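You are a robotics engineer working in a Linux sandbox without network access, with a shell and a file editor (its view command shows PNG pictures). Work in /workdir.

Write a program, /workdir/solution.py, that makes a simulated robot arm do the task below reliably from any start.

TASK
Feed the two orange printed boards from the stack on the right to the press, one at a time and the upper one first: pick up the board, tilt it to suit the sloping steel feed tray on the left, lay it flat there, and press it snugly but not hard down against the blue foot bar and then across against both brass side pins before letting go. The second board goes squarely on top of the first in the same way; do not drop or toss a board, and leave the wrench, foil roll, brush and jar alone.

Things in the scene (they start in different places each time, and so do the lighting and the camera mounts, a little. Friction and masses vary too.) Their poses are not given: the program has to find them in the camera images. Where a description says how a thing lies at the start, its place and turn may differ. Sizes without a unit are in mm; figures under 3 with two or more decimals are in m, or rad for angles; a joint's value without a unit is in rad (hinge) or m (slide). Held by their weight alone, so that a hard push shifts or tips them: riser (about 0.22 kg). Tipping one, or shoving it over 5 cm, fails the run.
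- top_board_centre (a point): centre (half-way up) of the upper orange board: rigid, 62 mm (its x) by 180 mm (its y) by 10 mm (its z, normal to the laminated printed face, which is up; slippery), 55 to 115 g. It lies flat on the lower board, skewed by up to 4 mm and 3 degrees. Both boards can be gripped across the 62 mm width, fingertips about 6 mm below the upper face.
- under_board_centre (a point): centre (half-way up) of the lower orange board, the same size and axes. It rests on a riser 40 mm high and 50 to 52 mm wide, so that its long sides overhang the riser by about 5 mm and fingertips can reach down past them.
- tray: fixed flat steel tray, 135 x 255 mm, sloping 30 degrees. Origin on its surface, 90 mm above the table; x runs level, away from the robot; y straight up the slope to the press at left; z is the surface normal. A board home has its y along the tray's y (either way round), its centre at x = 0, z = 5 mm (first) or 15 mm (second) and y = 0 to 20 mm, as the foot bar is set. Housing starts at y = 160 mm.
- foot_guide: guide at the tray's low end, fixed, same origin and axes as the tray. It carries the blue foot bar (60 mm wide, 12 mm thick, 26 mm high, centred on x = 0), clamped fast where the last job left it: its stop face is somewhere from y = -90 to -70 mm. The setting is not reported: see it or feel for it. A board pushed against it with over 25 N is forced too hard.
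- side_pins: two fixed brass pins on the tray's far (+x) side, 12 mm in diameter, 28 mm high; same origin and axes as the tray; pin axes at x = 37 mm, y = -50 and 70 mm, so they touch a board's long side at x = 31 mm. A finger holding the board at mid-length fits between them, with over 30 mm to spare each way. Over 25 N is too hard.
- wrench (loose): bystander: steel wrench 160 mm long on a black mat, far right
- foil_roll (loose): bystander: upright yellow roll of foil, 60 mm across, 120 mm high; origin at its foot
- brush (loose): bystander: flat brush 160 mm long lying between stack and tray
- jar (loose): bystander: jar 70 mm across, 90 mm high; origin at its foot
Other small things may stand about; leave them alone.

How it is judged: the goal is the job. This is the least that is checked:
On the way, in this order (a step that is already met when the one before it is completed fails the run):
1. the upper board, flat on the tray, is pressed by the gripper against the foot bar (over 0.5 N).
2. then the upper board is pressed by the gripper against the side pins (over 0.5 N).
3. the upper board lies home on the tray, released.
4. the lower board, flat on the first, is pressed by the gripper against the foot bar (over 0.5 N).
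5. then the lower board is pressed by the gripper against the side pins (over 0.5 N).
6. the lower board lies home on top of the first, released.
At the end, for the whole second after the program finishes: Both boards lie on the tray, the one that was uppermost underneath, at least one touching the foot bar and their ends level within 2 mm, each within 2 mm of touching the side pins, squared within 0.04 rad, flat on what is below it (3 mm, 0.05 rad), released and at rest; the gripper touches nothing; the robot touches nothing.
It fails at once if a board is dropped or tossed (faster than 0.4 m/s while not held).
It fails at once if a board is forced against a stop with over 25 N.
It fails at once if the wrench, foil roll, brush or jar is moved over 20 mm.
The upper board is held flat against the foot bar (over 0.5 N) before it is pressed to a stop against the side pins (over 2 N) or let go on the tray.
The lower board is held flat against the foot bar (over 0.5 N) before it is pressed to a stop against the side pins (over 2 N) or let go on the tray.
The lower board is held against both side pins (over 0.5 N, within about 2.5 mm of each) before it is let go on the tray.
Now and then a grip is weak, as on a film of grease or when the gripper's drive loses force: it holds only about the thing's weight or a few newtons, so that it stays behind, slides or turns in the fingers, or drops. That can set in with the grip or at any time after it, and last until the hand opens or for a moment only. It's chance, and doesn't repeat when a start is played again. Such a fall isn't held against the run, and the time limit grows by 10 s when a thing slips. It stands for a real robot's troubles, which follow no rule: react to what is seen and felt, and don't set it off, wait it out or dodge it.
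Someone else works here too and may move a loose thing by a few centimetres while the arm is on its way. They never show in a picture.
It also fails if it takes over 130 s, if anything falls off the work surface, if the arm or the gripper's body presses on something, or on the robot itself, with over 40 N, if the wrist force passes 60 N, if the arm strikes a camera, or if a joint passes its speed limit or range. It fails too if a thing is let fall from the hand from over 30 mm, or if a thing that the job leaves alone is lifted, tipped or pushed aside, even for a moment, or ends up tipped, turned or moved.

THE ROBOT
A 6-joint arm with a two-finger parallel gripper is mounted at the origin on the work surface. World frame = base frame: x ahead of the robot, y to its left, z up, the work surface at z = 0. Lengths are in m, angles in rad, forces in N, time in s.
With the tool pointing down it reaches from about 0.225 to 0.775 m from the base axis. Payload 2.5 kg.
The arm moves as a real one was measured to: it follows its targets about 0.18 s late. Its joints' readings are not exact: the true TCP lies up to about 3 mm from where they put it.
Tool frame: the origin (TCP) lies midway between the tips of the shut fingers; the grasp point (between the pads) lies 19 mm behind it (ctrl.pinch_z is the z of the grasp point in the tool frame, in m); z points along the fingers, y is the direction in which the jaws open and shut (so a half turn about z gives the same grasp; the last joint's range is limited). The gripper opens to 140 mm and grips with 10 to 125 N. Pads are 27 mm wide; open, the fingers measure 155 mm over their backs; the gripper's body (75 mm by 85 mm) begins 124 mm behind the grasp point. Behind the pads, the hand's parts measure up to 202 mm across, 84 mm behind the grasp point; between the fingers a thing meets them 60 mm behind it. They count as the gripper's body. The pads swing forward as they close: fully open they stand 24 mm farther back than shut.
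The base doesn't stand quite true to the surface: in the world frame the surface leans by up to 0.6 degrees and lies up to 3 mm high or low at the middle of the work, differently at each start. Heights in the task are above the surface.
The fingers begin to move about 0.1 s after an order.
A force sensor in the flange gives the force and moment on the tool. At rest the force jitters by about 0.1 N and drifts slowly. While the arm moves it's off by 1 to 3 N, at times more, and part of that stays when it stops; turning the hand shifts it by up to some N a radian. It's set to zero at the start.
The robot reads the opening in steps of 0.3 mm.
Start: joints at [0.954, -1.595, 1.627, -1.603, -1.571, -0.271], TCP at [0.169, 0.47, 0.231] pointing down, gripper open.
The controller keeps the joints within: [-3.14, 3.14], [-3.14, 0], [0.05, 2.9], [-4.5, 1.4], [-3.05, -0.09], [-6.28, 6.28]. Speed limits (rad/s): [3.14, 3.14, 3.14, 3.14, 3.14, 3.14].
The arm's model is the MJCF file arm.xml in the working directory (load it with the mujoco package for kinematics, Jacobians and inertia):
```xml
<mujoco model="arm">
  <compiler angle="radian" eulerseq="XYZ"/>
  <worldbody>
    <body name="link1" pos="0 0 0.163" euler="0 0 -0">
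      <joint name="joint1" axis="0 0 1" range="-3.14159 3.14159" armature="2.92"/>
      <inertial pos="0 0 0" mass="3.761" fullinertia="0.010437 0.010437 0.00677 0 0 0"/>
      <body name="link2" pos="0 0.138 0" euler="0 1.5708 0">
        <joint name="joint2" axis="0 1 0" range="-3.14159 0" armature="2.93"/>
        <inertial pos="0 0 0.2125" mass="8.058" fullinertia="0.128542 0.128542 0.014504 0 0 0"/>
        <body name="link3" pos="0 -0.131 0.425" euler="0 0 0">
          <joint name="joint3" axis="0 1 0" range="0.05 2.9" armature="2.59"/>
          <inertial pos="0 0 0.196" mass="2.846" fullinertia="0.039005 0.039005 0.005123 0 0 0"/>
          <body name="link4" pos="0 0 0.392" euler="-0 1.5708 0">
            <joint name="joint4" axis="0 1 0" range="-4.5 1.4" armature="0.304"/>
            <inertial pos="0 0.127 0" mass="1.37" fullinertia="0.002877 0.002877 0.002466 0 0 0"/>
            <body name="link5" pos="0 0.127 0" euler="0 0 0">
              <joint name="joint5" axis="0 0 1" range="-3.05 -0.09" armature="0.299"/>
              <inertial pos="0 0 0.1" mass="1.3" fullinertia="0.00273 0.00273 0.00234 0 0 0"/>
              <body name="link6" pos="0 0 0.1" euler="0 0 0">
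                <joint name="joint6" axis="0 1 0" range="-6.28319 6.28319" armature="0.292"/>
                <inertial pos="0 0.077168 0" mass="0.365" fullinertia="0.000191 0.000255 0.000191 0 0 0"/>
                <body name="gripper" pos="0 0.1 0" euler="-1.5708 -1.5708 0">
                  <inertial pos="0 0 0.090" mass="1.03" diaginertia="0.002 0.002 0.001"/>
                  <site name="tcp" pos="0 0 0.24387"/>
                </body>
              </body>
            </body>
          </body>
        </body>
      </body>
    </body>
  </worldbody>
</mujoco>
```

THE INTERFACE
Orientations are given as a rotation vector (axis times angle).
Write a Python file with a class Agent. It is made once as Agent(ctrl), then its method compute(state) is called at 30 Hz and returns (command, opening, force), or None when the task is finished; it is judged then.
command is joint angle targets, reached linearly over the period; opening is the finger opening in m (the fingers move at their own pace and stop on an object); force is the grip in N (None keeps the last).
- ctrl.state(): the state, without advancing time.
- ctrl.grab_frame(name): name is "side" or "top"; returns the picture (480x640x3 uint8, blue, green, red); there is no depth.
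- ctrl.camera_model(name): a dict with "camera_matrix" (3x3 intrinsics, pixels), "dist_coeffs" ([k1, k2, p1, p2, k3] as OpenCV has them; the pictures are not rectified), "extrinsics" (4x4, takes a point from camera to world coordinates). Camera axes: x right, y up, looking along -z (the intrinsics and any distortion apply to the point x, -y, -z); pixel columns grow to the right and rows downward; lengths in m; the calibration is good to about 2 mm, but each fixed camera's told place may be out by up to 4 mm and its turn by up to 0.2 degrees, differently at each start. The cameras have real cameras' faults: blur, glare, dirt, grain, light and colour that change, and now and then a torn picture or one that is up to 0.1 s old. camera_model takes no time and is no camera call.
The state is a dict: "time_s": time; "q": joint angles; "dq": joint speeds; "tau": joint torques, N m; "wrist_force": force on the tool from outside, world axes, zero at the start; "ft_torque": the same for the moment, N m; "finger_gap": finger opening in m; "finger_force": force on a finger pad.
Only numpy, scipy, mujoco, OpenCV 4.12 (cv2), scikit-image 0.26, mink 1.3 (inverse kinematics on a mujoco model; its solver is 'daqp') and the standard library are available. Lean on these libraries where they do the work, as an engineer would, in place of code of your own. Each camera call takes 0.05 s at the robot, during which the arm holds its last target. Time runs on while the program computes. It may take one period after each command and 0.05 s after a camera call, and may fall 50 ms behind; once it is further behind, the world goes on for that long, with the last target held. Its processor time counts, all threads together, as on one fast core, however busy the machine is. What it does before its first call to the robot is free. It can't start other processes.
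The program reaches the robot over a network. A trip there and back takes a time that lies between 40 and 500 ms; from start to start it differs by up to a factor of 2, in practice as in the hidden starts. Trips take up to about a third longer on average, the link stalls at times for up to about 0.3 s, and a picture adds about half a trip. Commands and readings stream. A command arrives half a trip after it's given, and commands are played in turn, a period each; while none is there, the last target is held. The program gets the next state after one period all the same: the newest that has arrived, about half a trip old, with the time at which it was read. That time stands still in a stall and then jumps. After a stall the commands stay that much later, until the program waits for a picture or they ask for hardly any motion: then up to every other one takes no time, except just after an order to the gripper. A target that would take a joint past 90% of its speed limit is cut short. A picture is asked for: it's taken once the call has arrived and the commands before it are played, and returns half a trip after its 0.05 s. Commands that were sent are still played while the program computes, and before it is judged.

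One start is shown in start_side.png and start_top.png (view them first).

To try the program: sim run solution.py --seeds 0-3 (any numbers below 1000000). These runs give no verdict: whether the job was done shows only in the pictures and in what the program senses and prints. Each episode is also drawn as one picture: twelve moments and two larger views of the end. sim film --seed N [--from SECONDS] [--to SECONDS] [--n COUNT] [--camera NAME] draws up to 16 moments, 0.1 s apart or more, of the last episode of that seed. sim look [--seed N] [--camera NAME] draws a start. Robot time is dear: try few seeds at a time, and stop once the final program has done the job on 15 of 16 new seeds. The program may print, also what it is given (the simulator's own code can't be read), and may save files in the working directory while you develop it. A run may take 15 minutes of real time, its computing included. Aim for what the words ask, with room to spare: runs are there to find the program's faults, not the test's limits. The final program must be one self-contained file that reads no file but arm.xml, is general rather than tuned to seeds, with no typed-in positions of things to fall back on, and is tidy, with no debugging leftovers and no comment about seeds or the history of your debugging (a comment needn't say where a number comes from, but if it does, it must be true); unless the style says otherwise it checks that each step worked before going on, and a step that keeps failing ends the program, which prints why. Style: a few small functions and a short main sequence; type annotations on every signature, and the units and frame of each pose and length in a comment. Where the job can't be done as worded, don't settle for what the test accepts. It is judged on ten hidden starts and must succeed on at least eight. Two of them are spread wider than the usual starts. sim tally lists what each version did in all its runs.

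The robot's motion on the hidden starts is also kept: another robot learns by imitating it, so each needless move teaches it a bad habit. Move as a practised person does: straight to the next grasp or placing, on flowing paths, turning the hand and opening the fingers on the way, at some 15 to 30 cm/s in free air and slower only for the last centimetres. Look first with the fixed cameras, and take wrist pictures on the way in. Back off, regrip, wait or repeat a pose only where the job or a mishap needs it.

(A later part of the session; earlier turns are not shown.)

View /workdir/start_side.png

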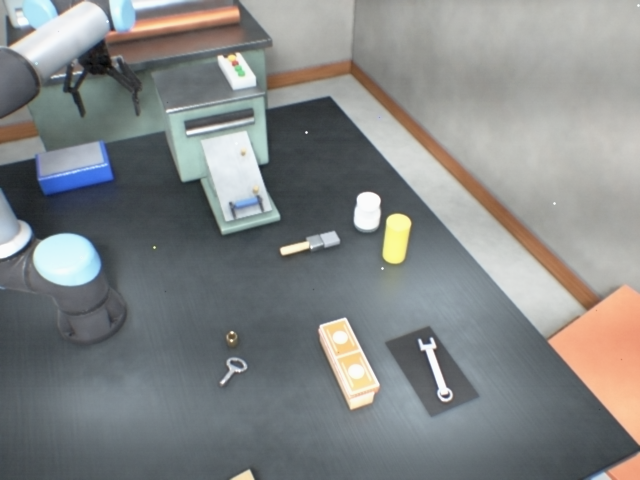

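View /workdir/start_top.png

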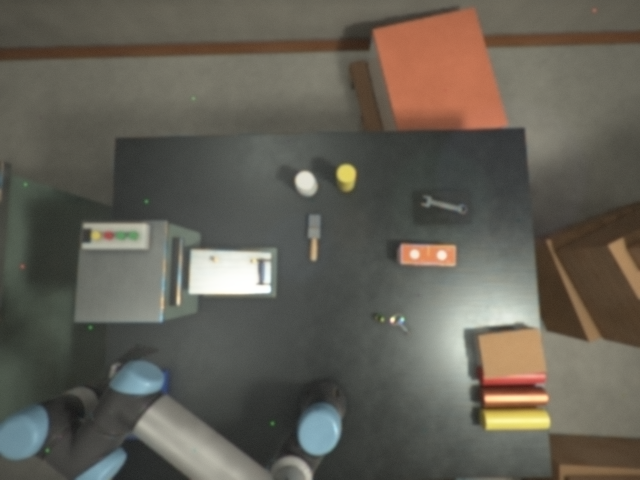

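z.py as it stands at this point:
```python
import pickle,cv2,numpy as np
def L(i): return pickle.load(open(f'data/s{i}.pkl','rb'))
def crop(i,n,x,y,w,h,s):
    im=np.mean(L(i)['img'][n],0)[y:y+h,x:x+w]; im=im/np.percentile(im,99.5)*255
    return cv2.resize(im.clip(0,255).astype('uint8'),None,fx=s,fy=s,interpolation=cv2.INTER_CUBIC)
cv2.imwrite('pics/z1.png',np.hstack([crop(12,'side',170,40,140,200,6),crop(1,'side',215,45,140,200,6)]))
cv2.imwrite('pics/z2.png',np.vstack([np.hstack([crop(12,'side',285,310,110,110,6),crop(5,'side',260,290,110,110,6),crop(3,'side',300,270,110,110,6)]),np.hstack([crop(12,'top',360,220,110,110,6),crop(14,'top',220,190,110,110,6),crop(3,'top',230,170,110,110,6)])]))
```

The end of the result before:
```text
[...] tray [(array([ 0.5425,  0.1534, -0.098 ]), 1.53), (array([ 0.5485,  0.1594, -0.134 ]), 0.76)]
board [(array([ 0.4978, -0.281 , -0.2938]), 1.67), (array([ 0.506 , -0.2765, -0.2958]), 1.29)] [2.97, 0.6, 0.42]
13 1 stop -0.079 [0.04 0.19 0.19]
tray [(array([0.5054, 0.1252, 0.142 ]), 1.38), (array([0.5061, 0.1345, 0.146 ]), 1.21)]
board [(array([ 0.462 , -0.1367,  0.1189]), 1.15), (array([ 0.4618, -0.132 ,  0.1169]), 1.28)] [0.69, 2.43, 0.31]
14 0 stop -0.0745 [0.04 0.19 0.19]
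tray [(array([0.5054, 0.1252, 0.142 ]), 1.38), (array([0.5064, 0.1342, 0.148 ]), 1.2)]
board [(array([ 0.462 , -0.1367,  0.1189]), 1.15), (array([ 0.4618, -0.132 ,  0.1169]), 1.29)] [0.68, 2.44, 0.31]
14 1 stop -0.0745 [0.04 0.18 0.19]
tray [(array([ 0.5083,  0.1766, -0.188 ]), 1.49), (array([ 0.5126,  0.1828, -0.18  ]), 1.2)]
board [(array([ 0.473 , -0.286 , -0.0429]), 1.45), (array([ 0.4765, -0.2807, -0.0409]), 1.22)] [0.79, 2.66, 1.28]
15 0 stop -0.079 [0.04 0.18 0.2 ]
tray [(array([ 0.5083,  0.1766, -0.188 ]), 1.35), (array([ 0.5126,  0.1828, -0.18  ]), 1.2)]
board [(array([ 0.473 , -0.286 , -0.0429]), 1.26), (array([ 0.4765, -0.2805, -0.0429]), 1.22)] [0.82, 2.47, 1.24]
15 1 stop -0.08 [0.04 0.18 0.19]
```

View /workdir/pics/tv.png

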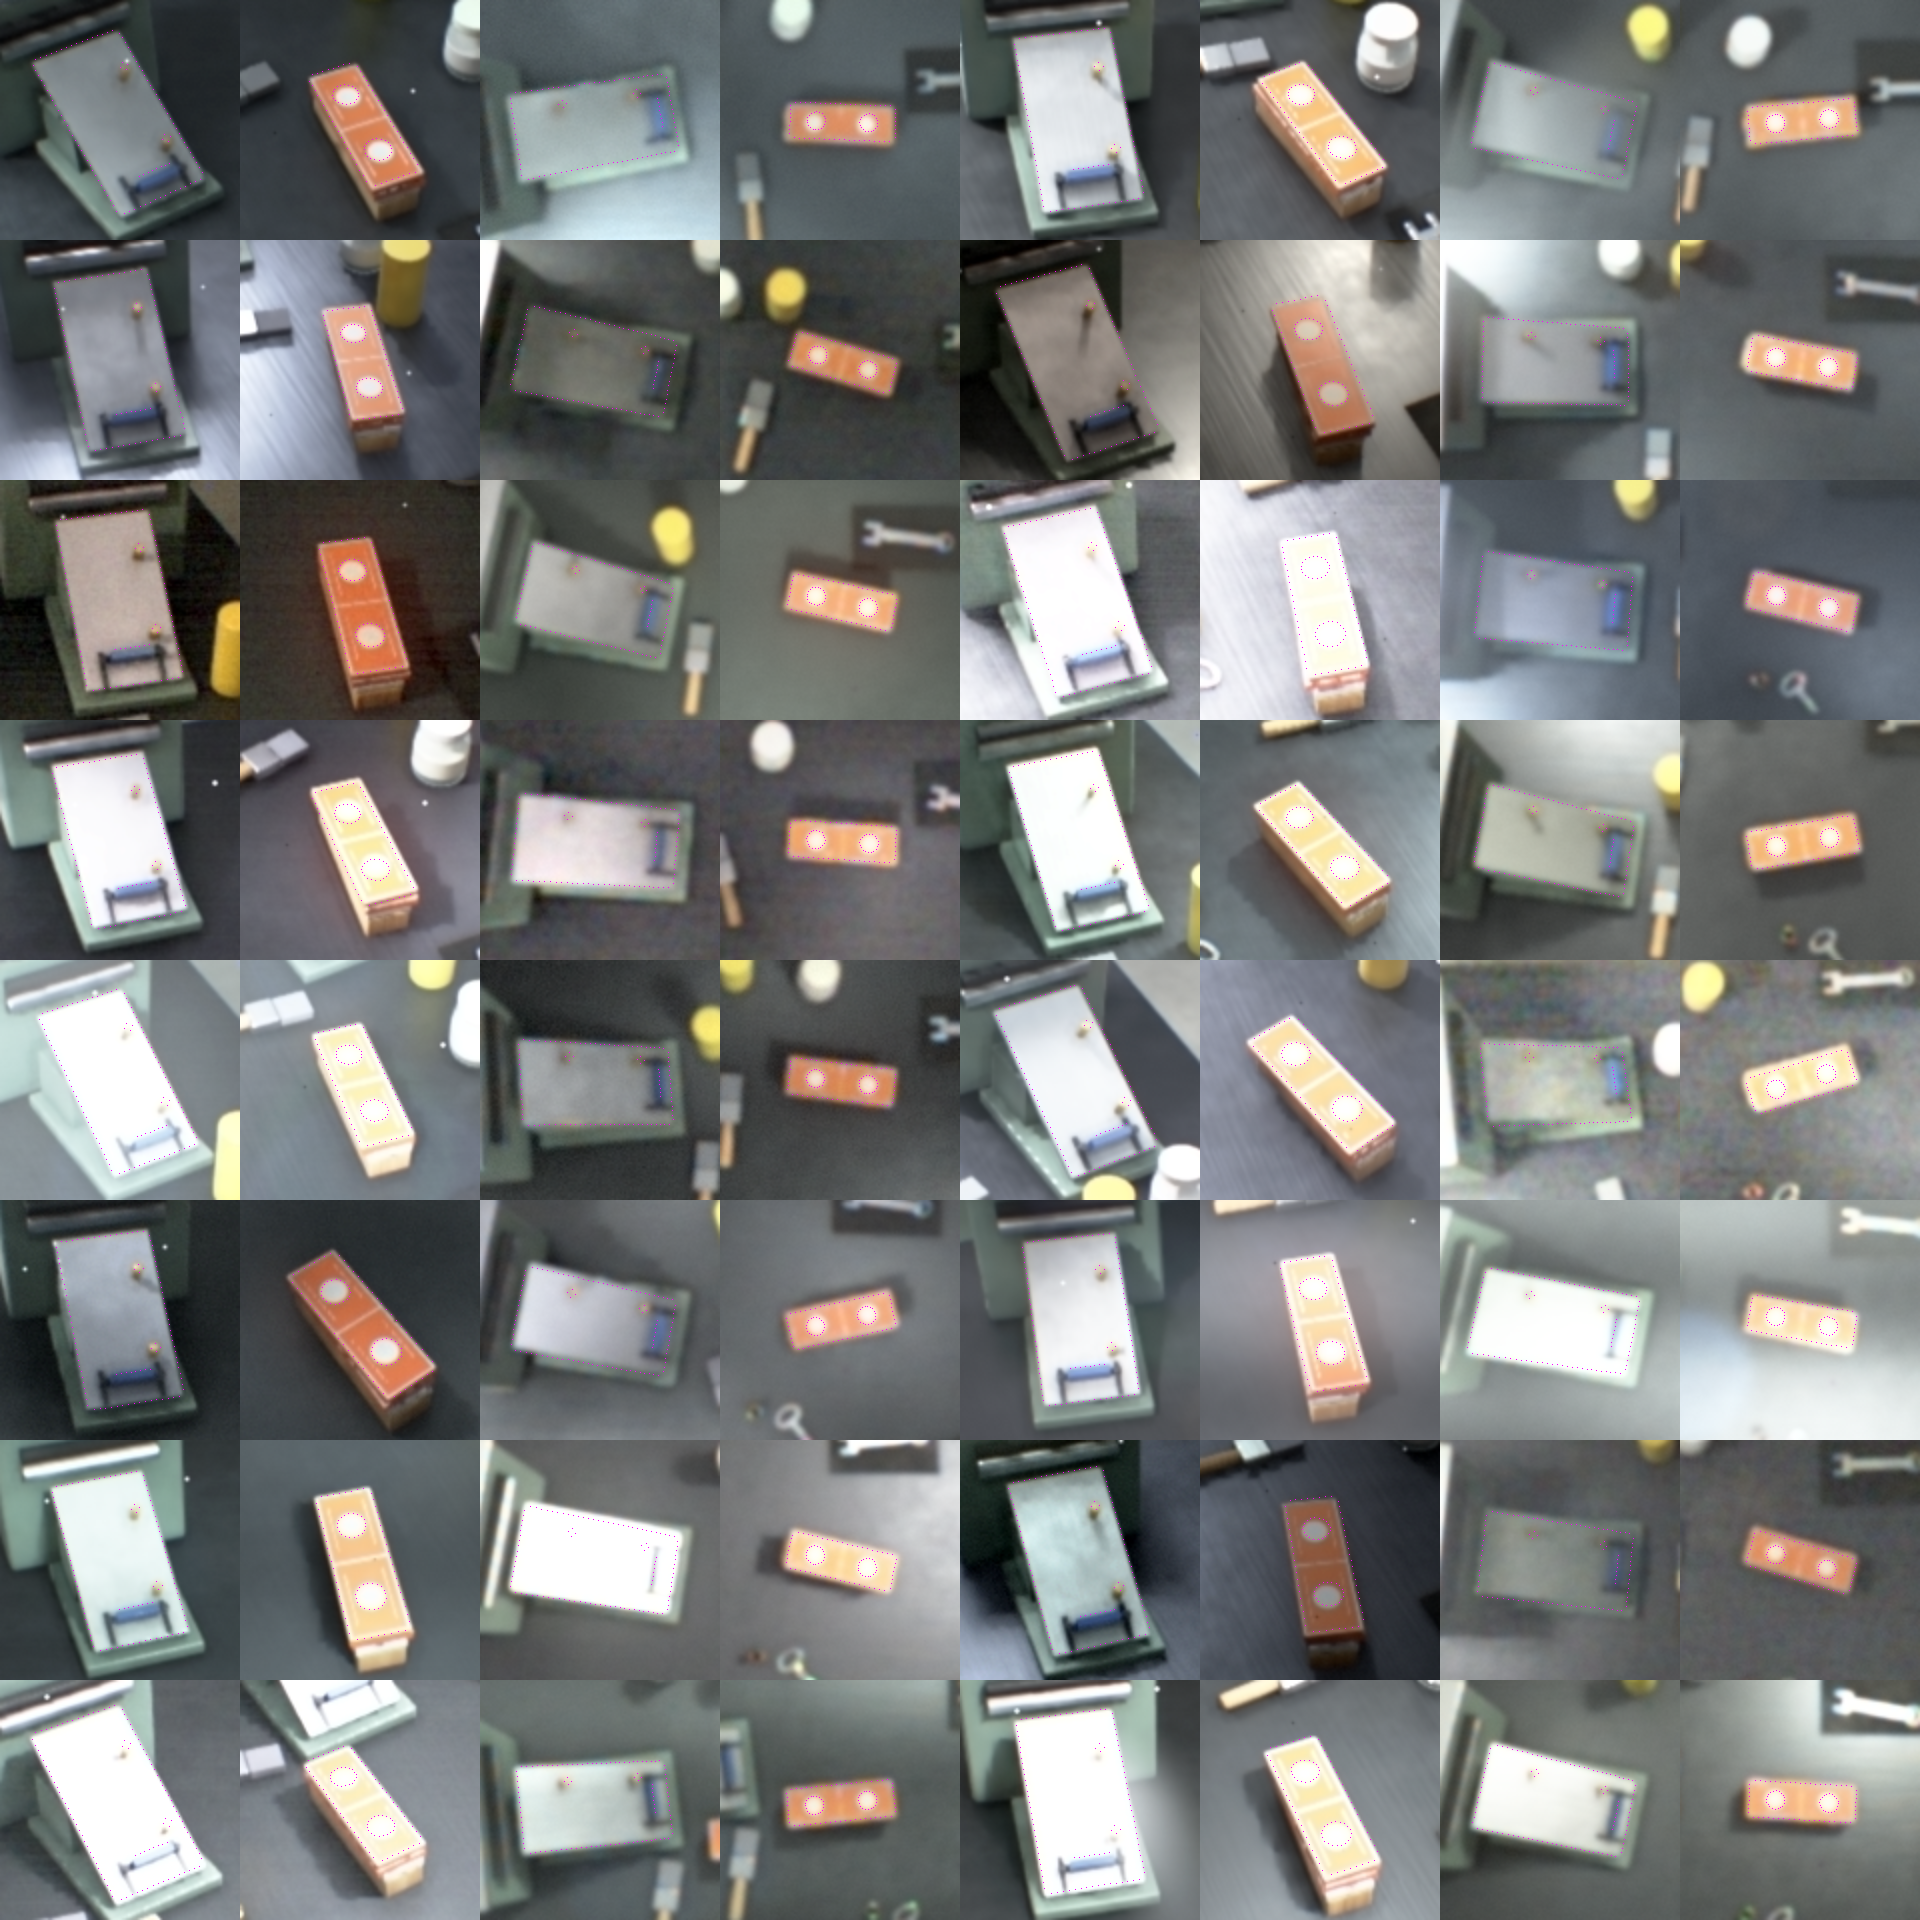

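```bash
cd /workdir; cat > exp_tail.py <<'E'

import pickle, os, time
def tip_back(gap):
    return 0.1*(0.9988-np.sqrt(1-(gap/0.2-0.049)**2))
FLIP=np.array([[0,1,0,0],[1,0,0,0],[0,0,-1,0],[0,0,0,1.]])
class Agent:
    def __init__(s,ctrl):
        s.c=ctrl;s.m=mujoco.MjModel.from_xml_path('arm.xml');s.d=mujoco.MjData(s.m)
        s.st=ctrl.state();s.q=s.st['q'].copy();s.T=s.fk(s.q);s.gap=.14;s.f=20;s.log=[];s.tag='';s.pics=[];s.g=s.main()
    def fk(s,q):
        s.d.qpos[:]=q;mujoco.mj_kinematics(s.m,s.d);T=np.eye(4);T[:3,:3]=s.d.site_xmat[0].reshape(3,3);T[:3,3]=s.d.site_xpos[0];return T
    def go(s,T):
        J=np.zeros((6,6))
        for _ in range(3):
            C=s.fk(s.q);mujoco.mj_comPos(s.m,s.d);mujoco.mj_jacSite(s.m,s.d,J[:3],J[3:],0)
            s.q=s.q+np.linalg.solve(J,np.r_[T[:3,3]-C[:3,3],rotvec_of(T@np.linalg.inv(C))])
        s.T=T
    def move(s,G,via=(),v=.2,tmin=.5):
        P=np.array([s.T[:3,3],*via,G[:3,3]]);S=s.T.copy();r=rotvec_of(G@np.linalg.inv(S))
        n=int(30*max(tmin,np.linalg.norm(np.diff(P,axis=0),axis=1).sum()/v))
        for i in range(1,n+1):
            u=i/n;u=u*u*(3-2*u);p=P
            while len(p)>1:p=p[:-1]*(1-u)+p[1:]*u
            T=pose(rotvec=r*u)@S;T[:3,3]=p[0];s.go(T);yield
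    def wait(s,t):
        for _ in range(int(t*30)):yield
    def feel(s,d,v,thr,L):
        f0=s.st['wrist_force'].copy()
        for i in range(int(L/v*30)):
            if (f0-s.st['wrist_force'])@d>thr:
                s.hit=s.fk(s.st['q']);print(s.tag,'hit',i*v/30);return
            s.go(pose(d*v/30)@s.T);yield
        print('nohit');s.hit=s.T
    def look(s,n):
        im=s.c.grab_frame(n);s.pics.append((s.tag,n,im,s.T.copy()));return View(im,s.c.camera_model(n))
    def main(s):
        V=[s.look('side'),s.look('top')];tray,stop=find_tray(V);b,_=find_board(V,.06);s.tray=tray
        print(s.T.round(2),stop)
        B=pose((b[0],b[1],.06),(0,0,b[2]))
        F=min([FLIP,FLIP@pose(rotvec=(0,0,np.pi))],key=lambda F:np.linalg.norm(rotvec_of(B@F@s.T.T)))
        s.gap=.025;s.tag='fly'
        yield from s.move(B@pose((0,0,.012))@F,[(.2,.2,.25),(b[0],b[1],.25)]);s.look('side');yield from s.wait(.5)
        s.tag='touch';yield from s.feel(np.array([0,0,-1.]),.004,1.5,.025);yield from s.wait(1)
        B[2,3]=s.hit[2,3];print('top',B[2,3])
        s.tag='open';yield from s.move(B@pose((0,0,.003))@F);s.gap=.09;yield from s.wait(.6)
        yield from s.move(B@pose((0,0,-.006-.0034))@F);yield from s.wait(.3);s.tag='close';s.gap=.04;yield from s.wait(1.5)
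        s.tag='lift';yield from s.move(B@pose((0,0,.03))@F);yield from s.wait(1);s.look('side')
        G=tray@pose((-.008,stop+.09+.010,.0006+.010))@F
        s.tag='carry';yield from s.move(G,[(b[0],b[1],.22),apply(G,(0,0,-.15))]);yield from s.wait(1);s.look('side');s.look('top')
        for tag,d,back in(('down',-tray[:3,2],.0005),('foot',-tray[:3,1],0),('side',tray[:3,0],0)):
            s.tag=tag;yield from s.feel(d,.002,2,.025);yield from s.wait(1.2)
            print(tag,apply(np.linalg.inv(tray),s.hit[:3,3]))
            s.tag=tag+'b';yield from s.move(pose(d*(d@(s.hit[:3,3]-s.T[:3,3])-back))@s.T);yield from s.wait(1)
        s.look('side');s.tag='rel';s.gap=.08;yield from s.wait(1.2)
        yield from s.move(s.T@pose((0,0,-.1)));yield from s.wait(.5);s.look('side')
    def compute(s,st):
        s.st=st
        try: next(s.g)
        except StopIteration:
            f=f'/workdir/data/log{os.getpid()}.pkl';print(f);pickle.dump(dict(log=s.log,pics=s.pics,tray=s.tray),open(f,'wb'));return None
        s.log.append(dict(st,tag=s.tag,cmd=s.T.copy(),T=s.fk(st['q']),gapc=s.gap))
        return s.q,s.gap,s.f
E
cat vis.py exp_tail.py > exp.py; sim run exp.py --seeds 0-1; python -c "import matplotlib"
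```

```text
seed 0: ran (48.79 s, 0.46 s of it while the program computed)
  peaks (forces smoothed over 0.04 s; joint_speed as a share of its limit): {'wrist_N': 28.75, 'joint_speed': 0.32}
  printed:
    tray [(array([ 0.5807,  0.1564, -0.192 ]), 1.49), (array([ 0.588 ,  0.1572, -0.182 ]), 0.8)]
    board [(array([ 0.5685, -0.2252,  0.0809]), 1.49), (array([ 0.573 , -0.224 ,  0.0829]), 1.2)] [0.84, 2.69, 1.22]
    [[ 0.34  0.94 -0.    0.17]
     [ 0.94 -0.34 -0.    0.47]
     [-0.   -0.   -1.    0.23]
     [ 0.    0.    0.    1.  ]] -0.07099999999999997
    touch hit 0.0132
    top 0.06135427473267757
    down hit 0.0052
    down [-0.00800187  0.02893392  0.00661105]
    foot hit 0.010666666666666666
    foot [-0.0080665   0.01973299  0.00705181]
    side hit 0.008933333333333333
    side [-0.00041435  0.01978422  0.00702587]
    /workdir/data/log4787.pkl
seed 1: ran (50.05 s, 0.48 s of it while the program computed)
  peaks (forces smoothed over 0.04 s; joint_speed as a share of its limit): {'wrist_N': 21.6, 'joint_speed': 0.3}
  printed:
    tray [(array([0.441 , 0.2669, 0.176 ]), 1.44), (array([0.436 , 0.2782, 0.164 ]), 0.86)]
    board [(array([ 0.576 , -0.2045, -0.06  ]), 1.61), (array([ 0.572 , -0.1955, -0.06  ]), 1.28)] [0.84, 2.89, 0.46]
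    [[ 0.34  0.94  0.    0.17]
     [ 0.94 -0.34 -0.    0.47]
     [-0.    0.   -1.    0.23]
     [ 0.    0.    0.    1.  ]] -0.08449999999999998
    touch hit 0.0144
    top 0.05942997872869277
    down hit 0.009533333333333335
    down [-0.00800385  0.01545968  0.00196433]
    foot hit 0.0104
    foot [-0.0080522   0.00618312  0.00241233]
    side hit 0.01
    side [0.00092124 0.0062763  0.00236721]
    /workdir/data/log4788.pkl
seed 0 drawn, picture: /workdir/pics/film_18_0.png
seed 1 drawn, picture: /workdir/pics/film_18_1.png
2 run
Traceback (most recent call last):
  File "<string>", line 1, in <module>
    import matplotlib
ModuleNotFoundError: No module named 'matplotlib'
```

```bash
cd /workdir; cat > pl.py <<'E'
import pickle,sys,cv2,numpy as np
def plot(f,out,t0=0,t1=1e9):
    D=pickle.load(open(f,'rb'));L=[l for l in D['log'] if t0<=l['time_s']<=t1];R=D['tray'][:3,:3]
    t=np.array([l['time_s'] for l in L])
    ontray=np.array([l['T'][2,2]>-.95 for l in L])[:,None]
    F=np.array([l['wrist_force'] for l in L]);M=np.array([l['ft_torque'] for l in L])
    rows=[('F tray axes',F@R,(-12,12)),('F world',F,(-3,3)),('M tray',M@R,(-.6,.6)),('gap mm,ff',np.array([[l['finger_gap']*1000-62,l['finger_force']] for l in L]),(-10,50)),('cmd-meas mm',np.array([l['cmd'][:3,3]-l['T'][:3,3] for l in L])@R*1000,(-4,4))]
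    W,H=1900,260;im=np.full((H*len(rows),W,3),255,'u1');X=(t-t[0])/(t[-1]-t[0])*(W-1)
    for k,(n,y,(a,b)) in enumerate(rows):
        for g in np.linspace(a,b,7):
            yy=int(k*H+(b-g)/(b-a)*(H-1));cv2.line(im,(0,yy),(W,yy),(220,)*3);cv2.putText(im,f'{g:.1f}',(0,yy),0,.4,(0,0,0))
        for j in range(y.shape[1]):
            cv2.polylines(im,[np.c_[X,k*H+(b-y[:,j].clip(a,b))/(b-a)*(H-1)].astype('i4')],False,[(0,0,255),(0,160,0),(255,0,0)][j])
        cv2.putText(im,n,(50,k*H+30),0,.6,(0,0,0))
    c=0
    for i in range(1,len(L)):
        if L[i]['tag']!=L[i-1]['tag']:
            c+=1;cv2.line(im,(int(X[i]),0),(int(X[i]),9999),(160,)*3);cv2.putText(im,f"{L[i]['tag']} {t[i]:.1f}",(int(X[i]),12+14*(c%4)),0,.42,(0,0,0))
    cv2.imwrite(out,im)
if __name__=='__main__': plot(sys.argv[1],sys.argv[2],*map(float,sys.argv[3:]))
E
python pl.py data/log4787.pkl pics/p0.png;python pl.py data/log4788.pkl pics/p1.png
```

View /workdir/pics/p0.png

View /workdir/pics/p1.png

View /workdir/pics/film_18_0.png

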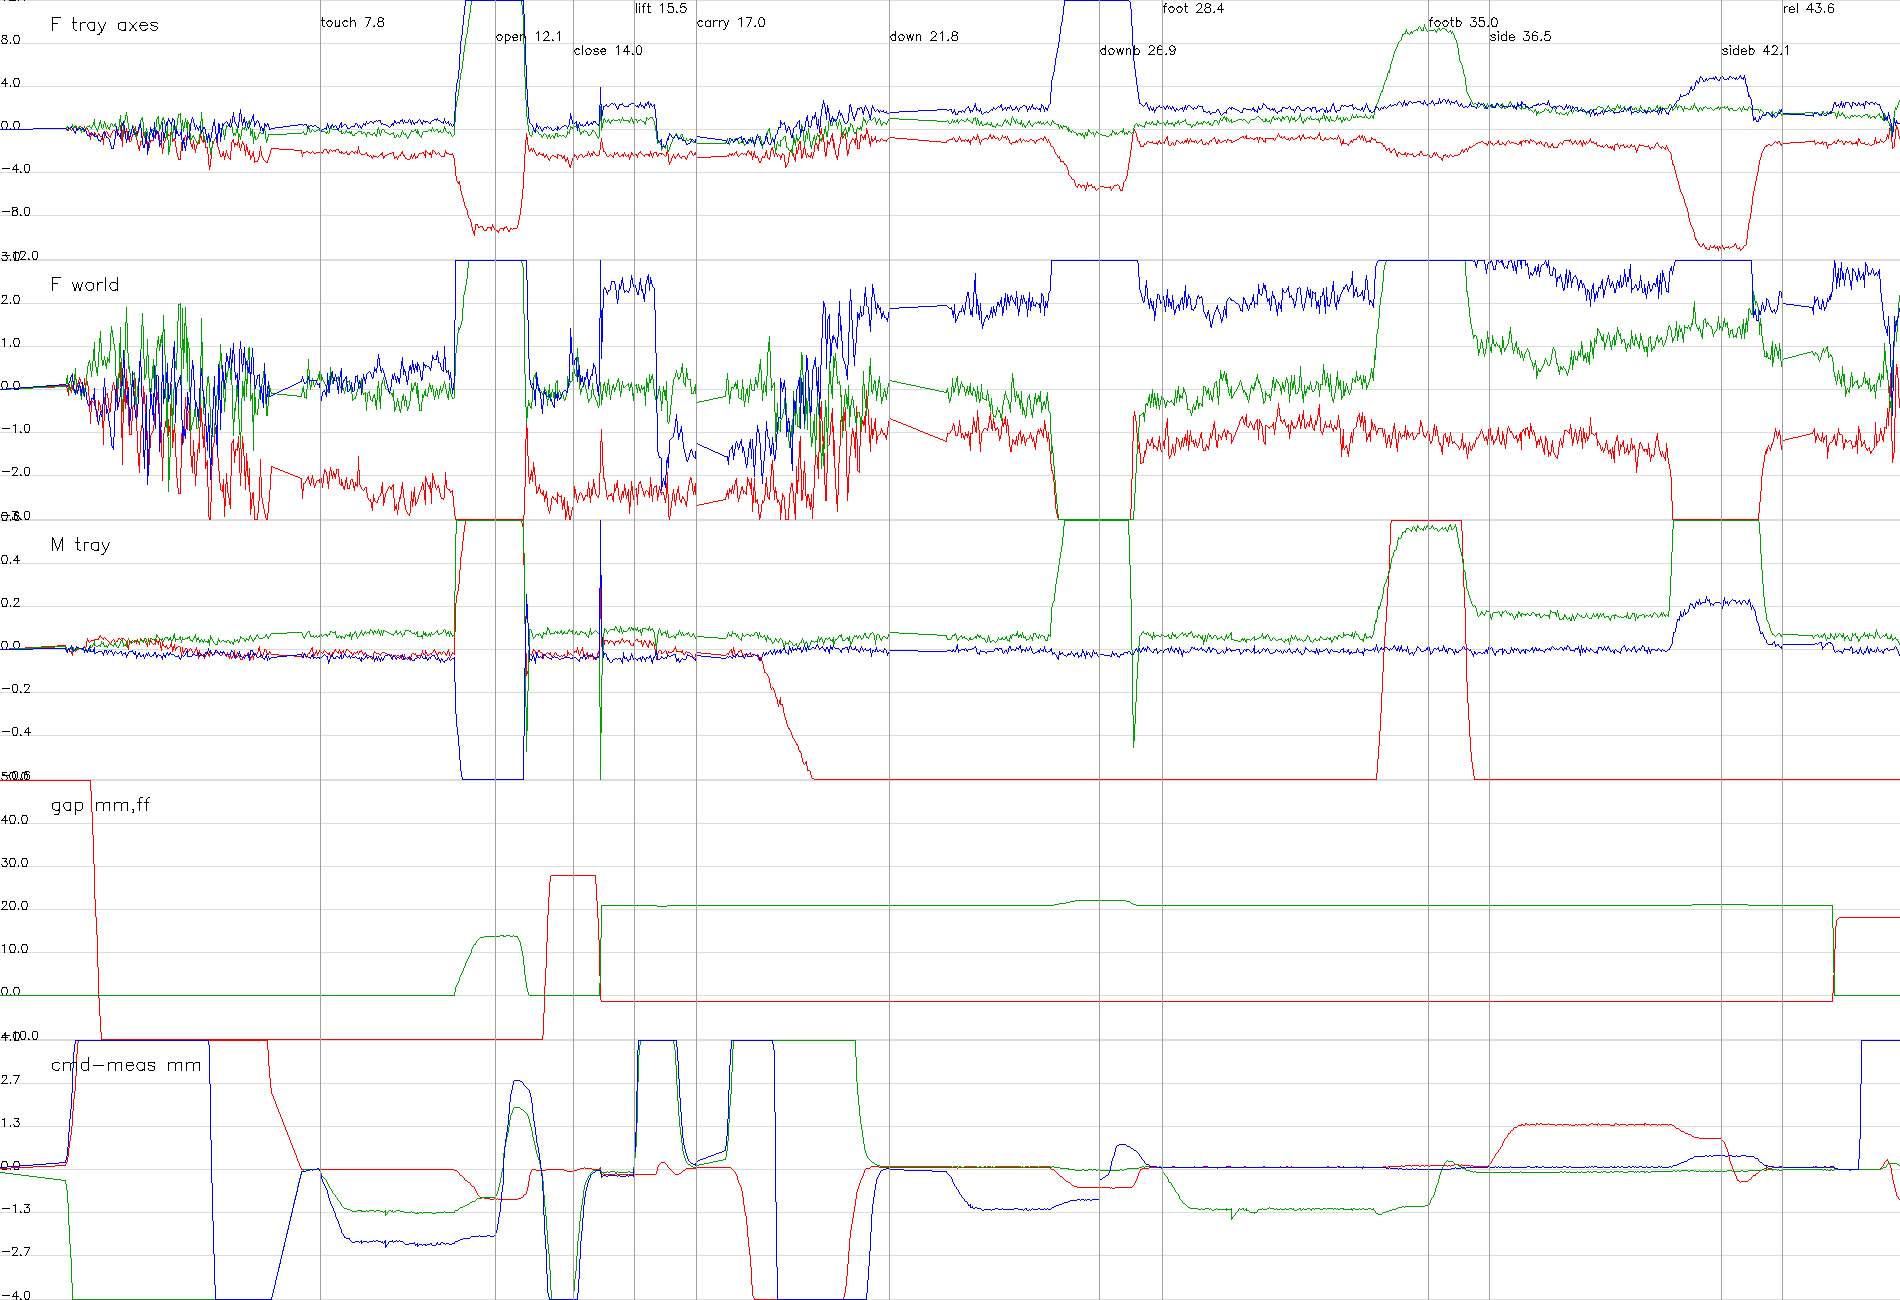

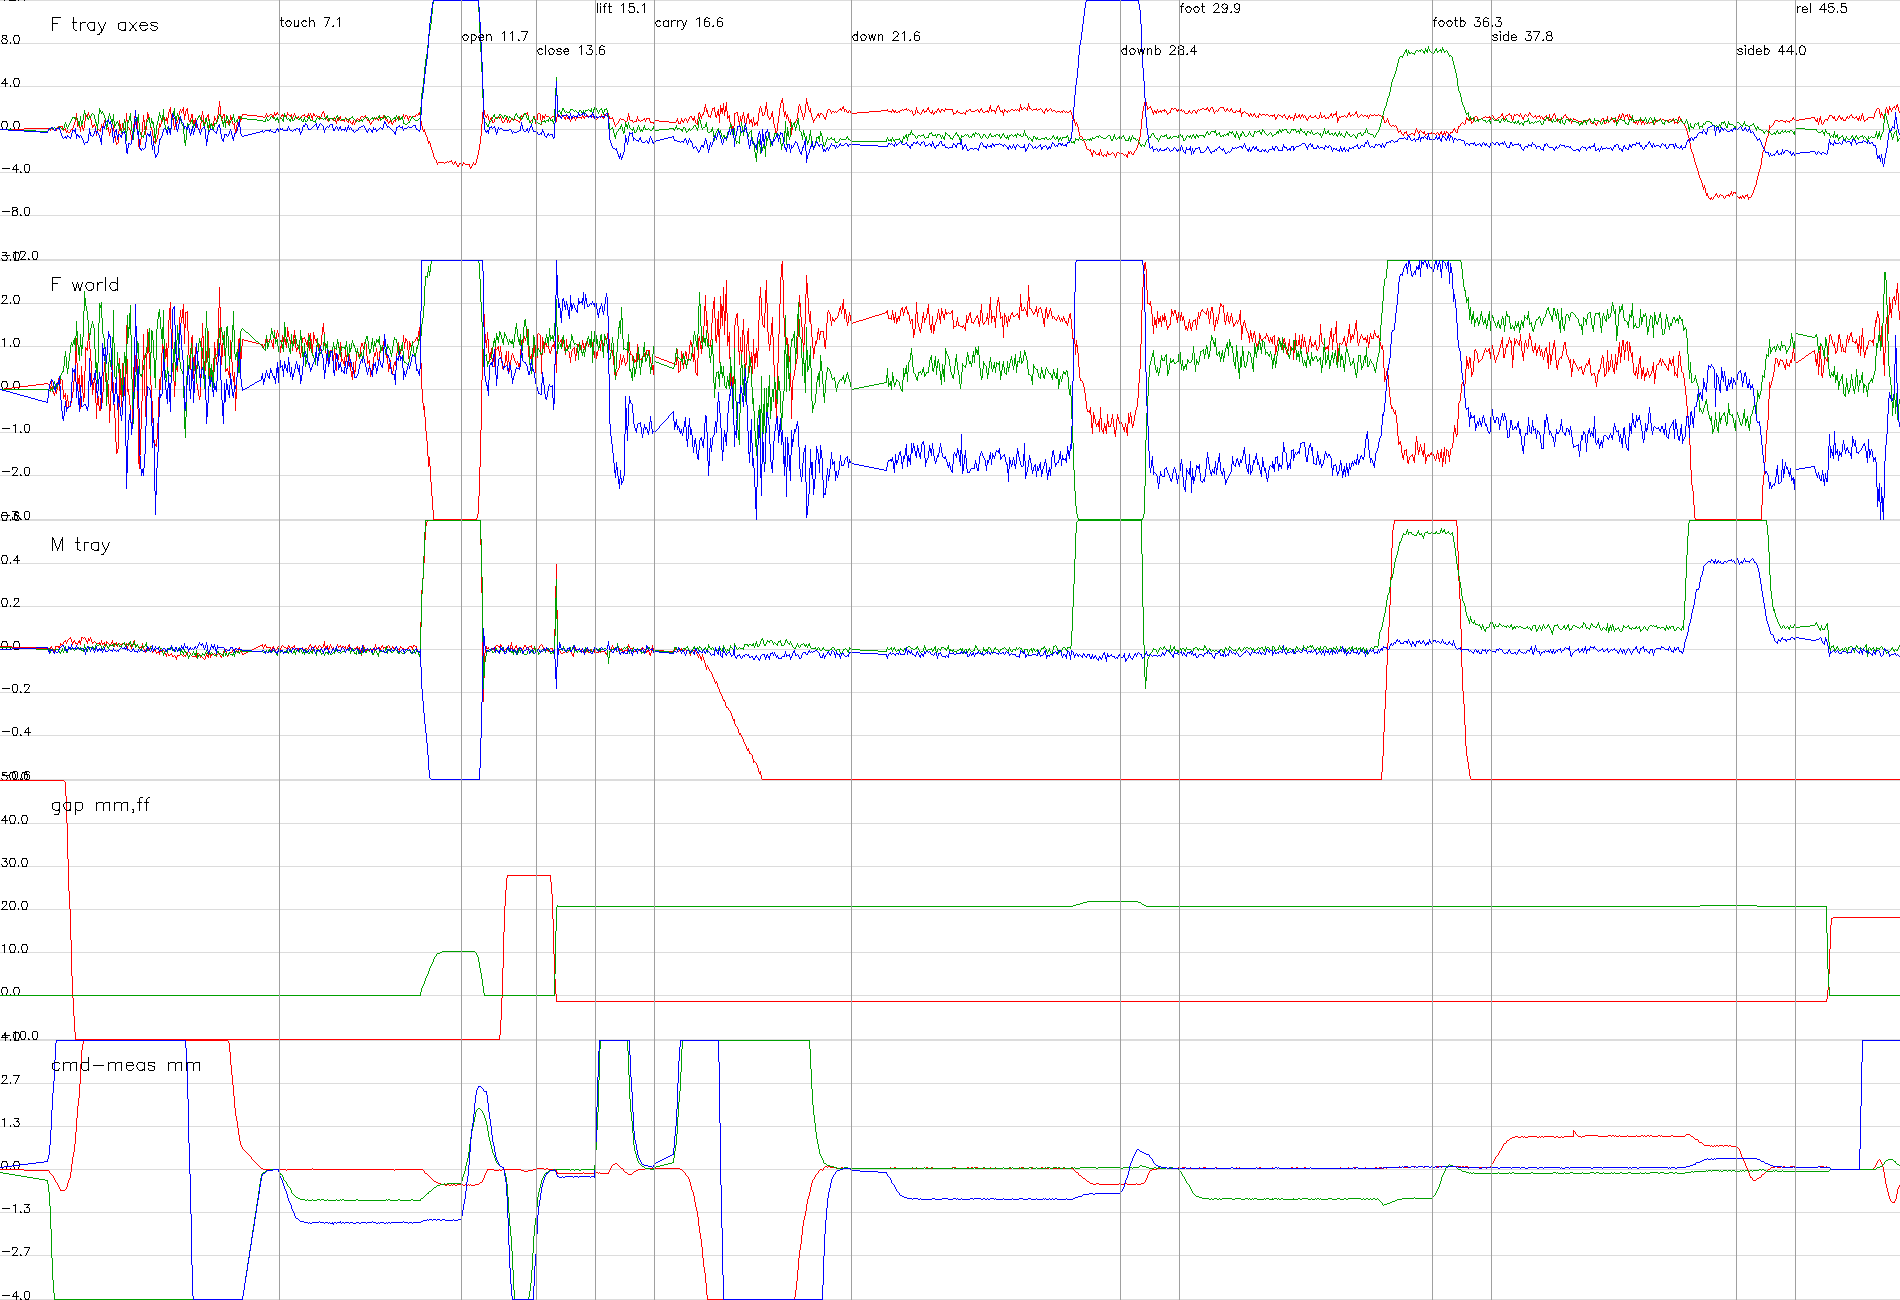

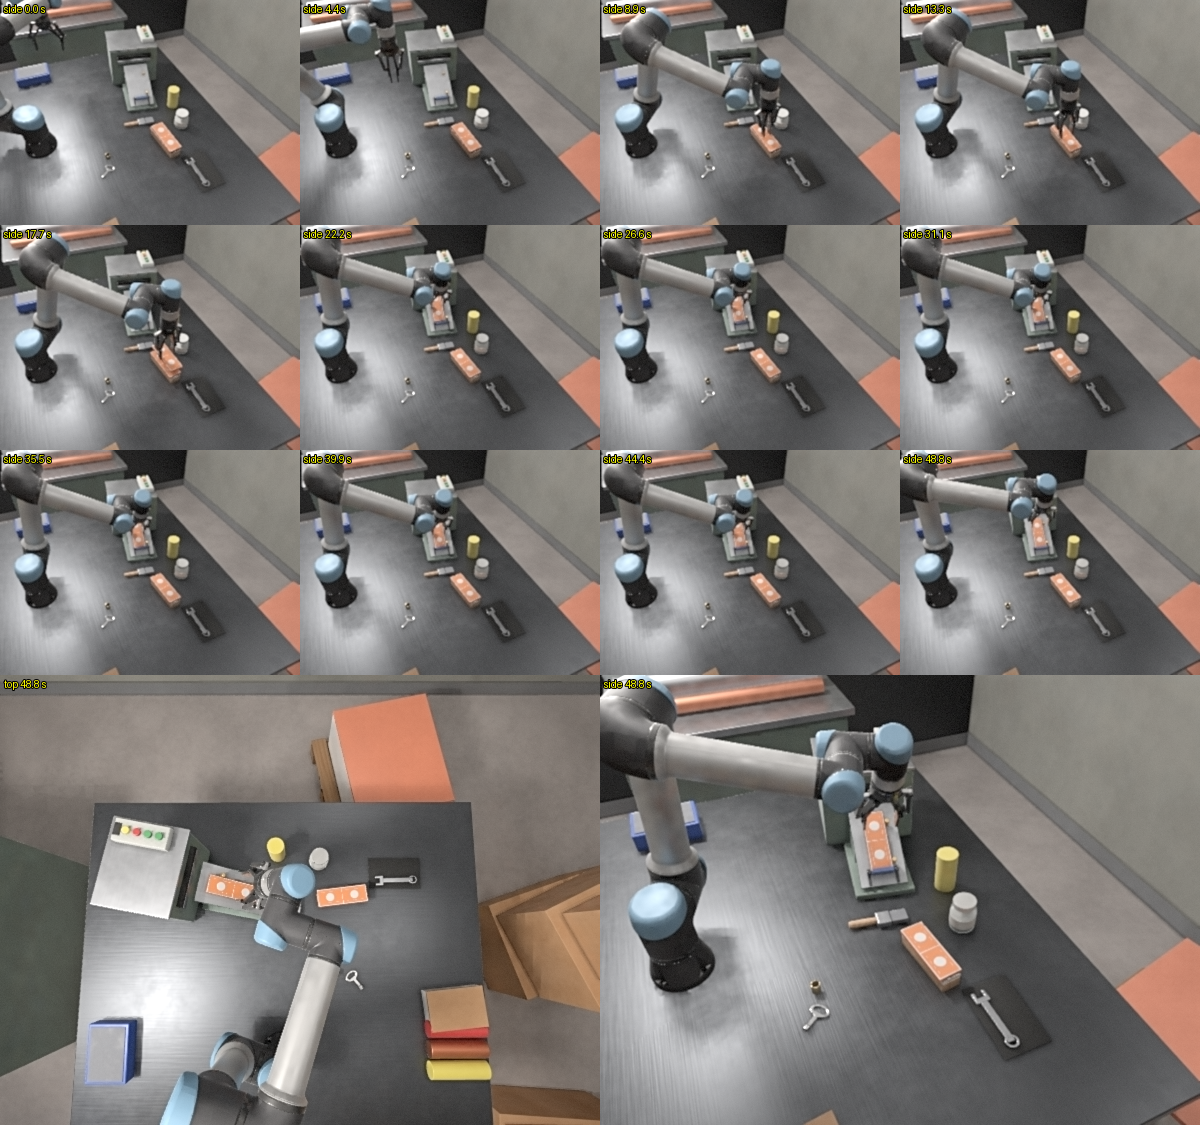

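```bash
cd /workdir; python - <<'E'
import pickle,cv2,numpy as np
rows=[]
for f,c in(('4787',dict(s=(345,290),t=(290,170))),('4788',dict(s=(355,285),t=(225,170)))):
    P=pickle.load(open(f'data/log{f}.pkl','rb'))['pics'];r=[]
    for (tag,n,im,T),k in zip([P[i] for i in (2,3,4,6,7)],'ssttt'):
        x,y=c[k];r.append(cv2.resize(im[y-65:y+65,x-48:x+48],None,fx=4,fy=4,interpolation=cv2.INTER_CUBIC))
    rows.append(np.hstack(r))
cv2.imwrite('pics/z1.png',np.vstack(rows))
t=open('exp.py').read();a=t.index('    def main');b=t.index('    def compute')
open('exp2.py','w').write(t[:a]+'''    def main(s):
        s.tray=np.eye(4);B=pose((.33,0,0))@FLIP;s.gap=.002
        yield from s.move(pose((0,0,.01))@B,[(.25,.1,.25)])
        for g in(.002,.025,.045,.061,.085):
            s.gap=g;yield from s.wait(.8)
            yield from s.feel(np.array([0,0,-1.]),.003,1.5,.025);print(g,s.hit[2,3],tip_back(g));yield from s.move(pose((0,0,.001))@s.hit)
'''+t[b:])
E
sim run exp2.py --seeds 1
```

View /workdir/pics/z1.png

```text
seed 1: ran (20.01 s)
  peaks (forces smoothed over 0.04 s; joint_speed as a share of its limit): {'wrist_N': 54.42, 'joint_speed': 0.32}
  printed:
     hit 0.0104
    0.002 0.0009429950328499193 -4.392105997441664e-05
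     hit 0.0024000000000000002
    0.025 0.000874329619360209 0.0001692182359400052
     hit 0.0035
    0.045 -0.00027029474660722475 0.0014409833450171106
     hit 0.004
    0.061 -0.001933359474746127 0.0032123218443724125
     hit 0.0062
    0.085 -0.005771803391534991 0.007218033692350346
    /workdir/data/log6795.pkl
seed 1 drawn, picture: /workdir/pics/film_19_1.png
1 run
```

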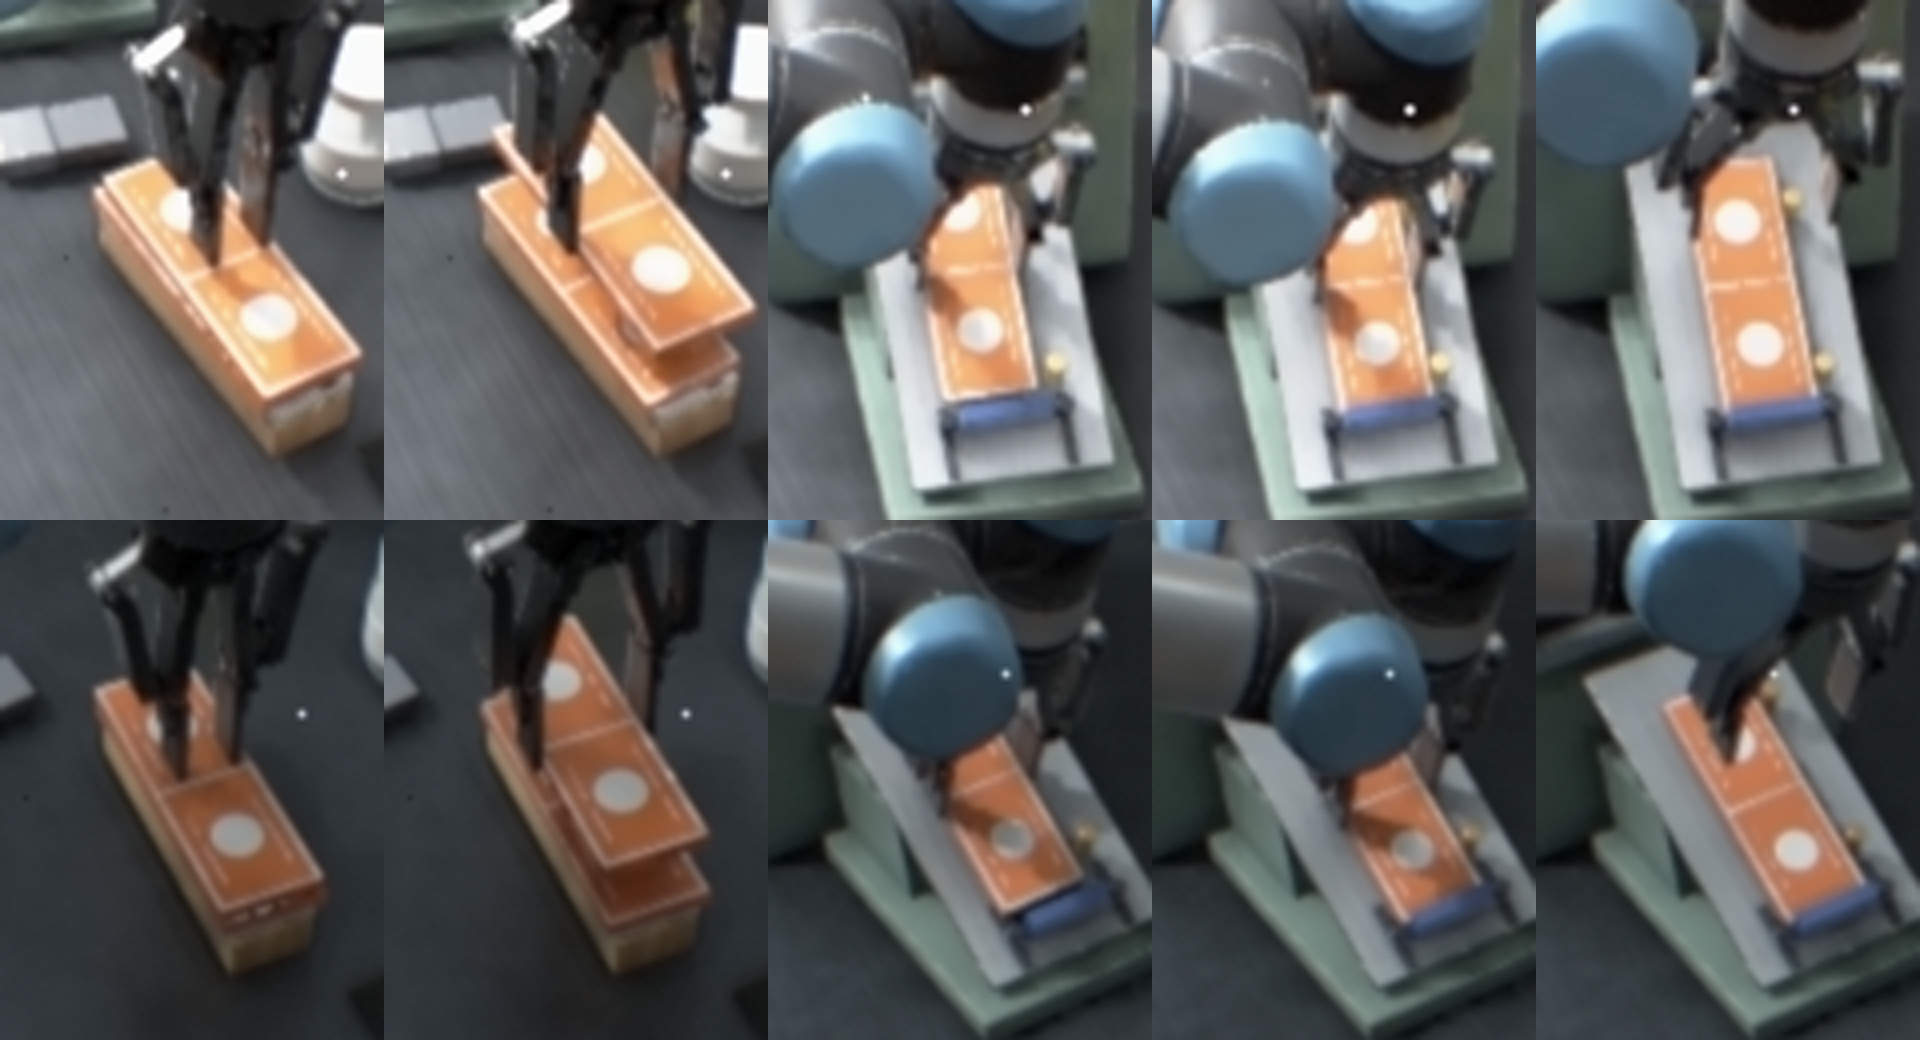

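```bash
cd /workdir; cat > k.py <<'E'
import pickle
from exp import *
np.set_printoptions(suppress=True,precision=2,linewidth=200)
m=mujoco.MjModel.from_xml_path('arm.xml');d=mujoco.MjData(m)
def jac(q):
    J=np.zeros((6,6));d.qpos[:]=q;mujoco.mj_kinematics(m,d);mujoco.mj_comPos(m,d);mujoco.mj_jacSite(m,d,J[:3],J[3:],0);return J
for f in('4787','4788'):
    L=pickle.load(open(f'data/log{f}.pkl','rb'))['log']
    def avg(i):
        S=L[i-10:i];J=jac(L[i-1]['q'])
        e=np.mean([np.linalg.solve(J,np.r_[l['cmd'][:3,3]-l['T'][:3,3],rotvec_of(l['cmd']@np.linalg.inv(l['T']))]) for l in S],0)
        return e,np.mean([l['tau'] for l in S],0),np.mean([l['wrist_force'] for l in S],0),np.mean([l['ft_torque'] for l in S],0),J
    st={}
    for i,l in enumerate(L): st.setdefault(l['tag'],i)
    for a,b in(('open','touch'),('downb','down'),('footb','foot'),('sideb','side')):
        A=avg(st[a]);B=avg(st[b]+(0 if b!='down' else 0))
        if b=='down':B=avg(st['foot'])
        F=A[2]-B[2];e=A[0]-B[0]
        print(a,'F',F,'e',e*1e3,'K',(A[1]-B[1])/e,'JF/e',-A[4][:3].T@F/e, 'e0',B[0]*1e3)
E
python k.py
```

```text
open F [-6.42  4.   27.31] e [-0.17  2.57  1.47 -0.12  0.01 -0.01] K [6241.66 5952.29 6018.97  637.99  234.51 2396.74] JF/e [ 4943.98  6063.49  5948.17 -1502.27  9749.03    -0.33] e0 [ 0.    0.01  0.02 -0.03 -0.   -0.01]
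downb F [-5.8  -8.3  14.15] e [0.63 1.21 0.77 0.05 0.25 0.02] K [5770.29 5861.81 5778.7  3051.14 1182.37 -677.69] JF/e [5978.99 5947.93 5919.89 3889.53 1524.48   -0.03] e0 [-0.02 -0.11 -0.1  -0.    0.13 -0.03]
footb F [0.28 7.39 4.8 ] e [-0.65  0.41  0.23 -0.17 -2.25  0.03] K [6216.92 5902.86 5638.38  608.84 1202.88  188.9 ] JF/e [6458.   5854.21 6072.44  121.78 1323.      0.23] e0 [-0.02 -0.11 -0.1  -0.    0.13 -0.03]
sideb F [-9.78  0.39  2.02] e [-0.3   0.18 -0.47 -1.89  0.22  0.15] K [5735.69 1165.4  6232.76 1199.31 1154.28 1455.17] JF/e [6385.22 2935.17 7698.25 1426.67 1333.71   -0.  ] e0 [-0.1  -0.02 -0.07 -0.11 -0.21  0.03]
open F [-5.07  2.92 20.59] e [-0.12  1.88  0.99 -0.16  0.16 -0.02] K [5967.89 5966.83 6506.31 1689.59 1163.81 2214.51] JF/e [5451.48 6201.62 6542.42 -404.74  439.62   -0.13] e0 [ 0.    0.02  0.05 -0.07 -0.   -0.01]
downb F [-2.44 -9.22 14.83] e [ 0.5   0.94  0.8  -0.06  0.26 -0.01] K [5925.97 5987.8  5908.87 1152.83 1227.48 1722.36] JF/e [ 6600.34  6457.56  6395.15 -5265.14  1411.45     0.01] e0 [-0.   -0.05 -0.05 -0.03  0.09 -0.  ]
footb F [-3.12  5.93  4.95] e [-0.54  0.29  0.07 -0.51 -1.9   0.04] K [6034.01 5794.94 7279.35 1144.23 1199.43 1107.61] JF/e [6301.58 6303.57 4122.65 1540.92 1297.84    0.16] e0 [-0.   -0.05 -0.05 -0.03  0.09 -0.  ]
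sideb F [-6.83 -2.23  0.98] e [-0.19  0.07 -0.38 -1.35  0.5   0.33] K [ 6025.56 -8766.28  5946.89  1195.25  1190.29  1216.68] JF/e [4922.02 -522.02 7688.32 1497.24 1537.61   -0.  ] e0 [-0.09 -0.   -0.04 -0.13 -0.23  0.01]
```

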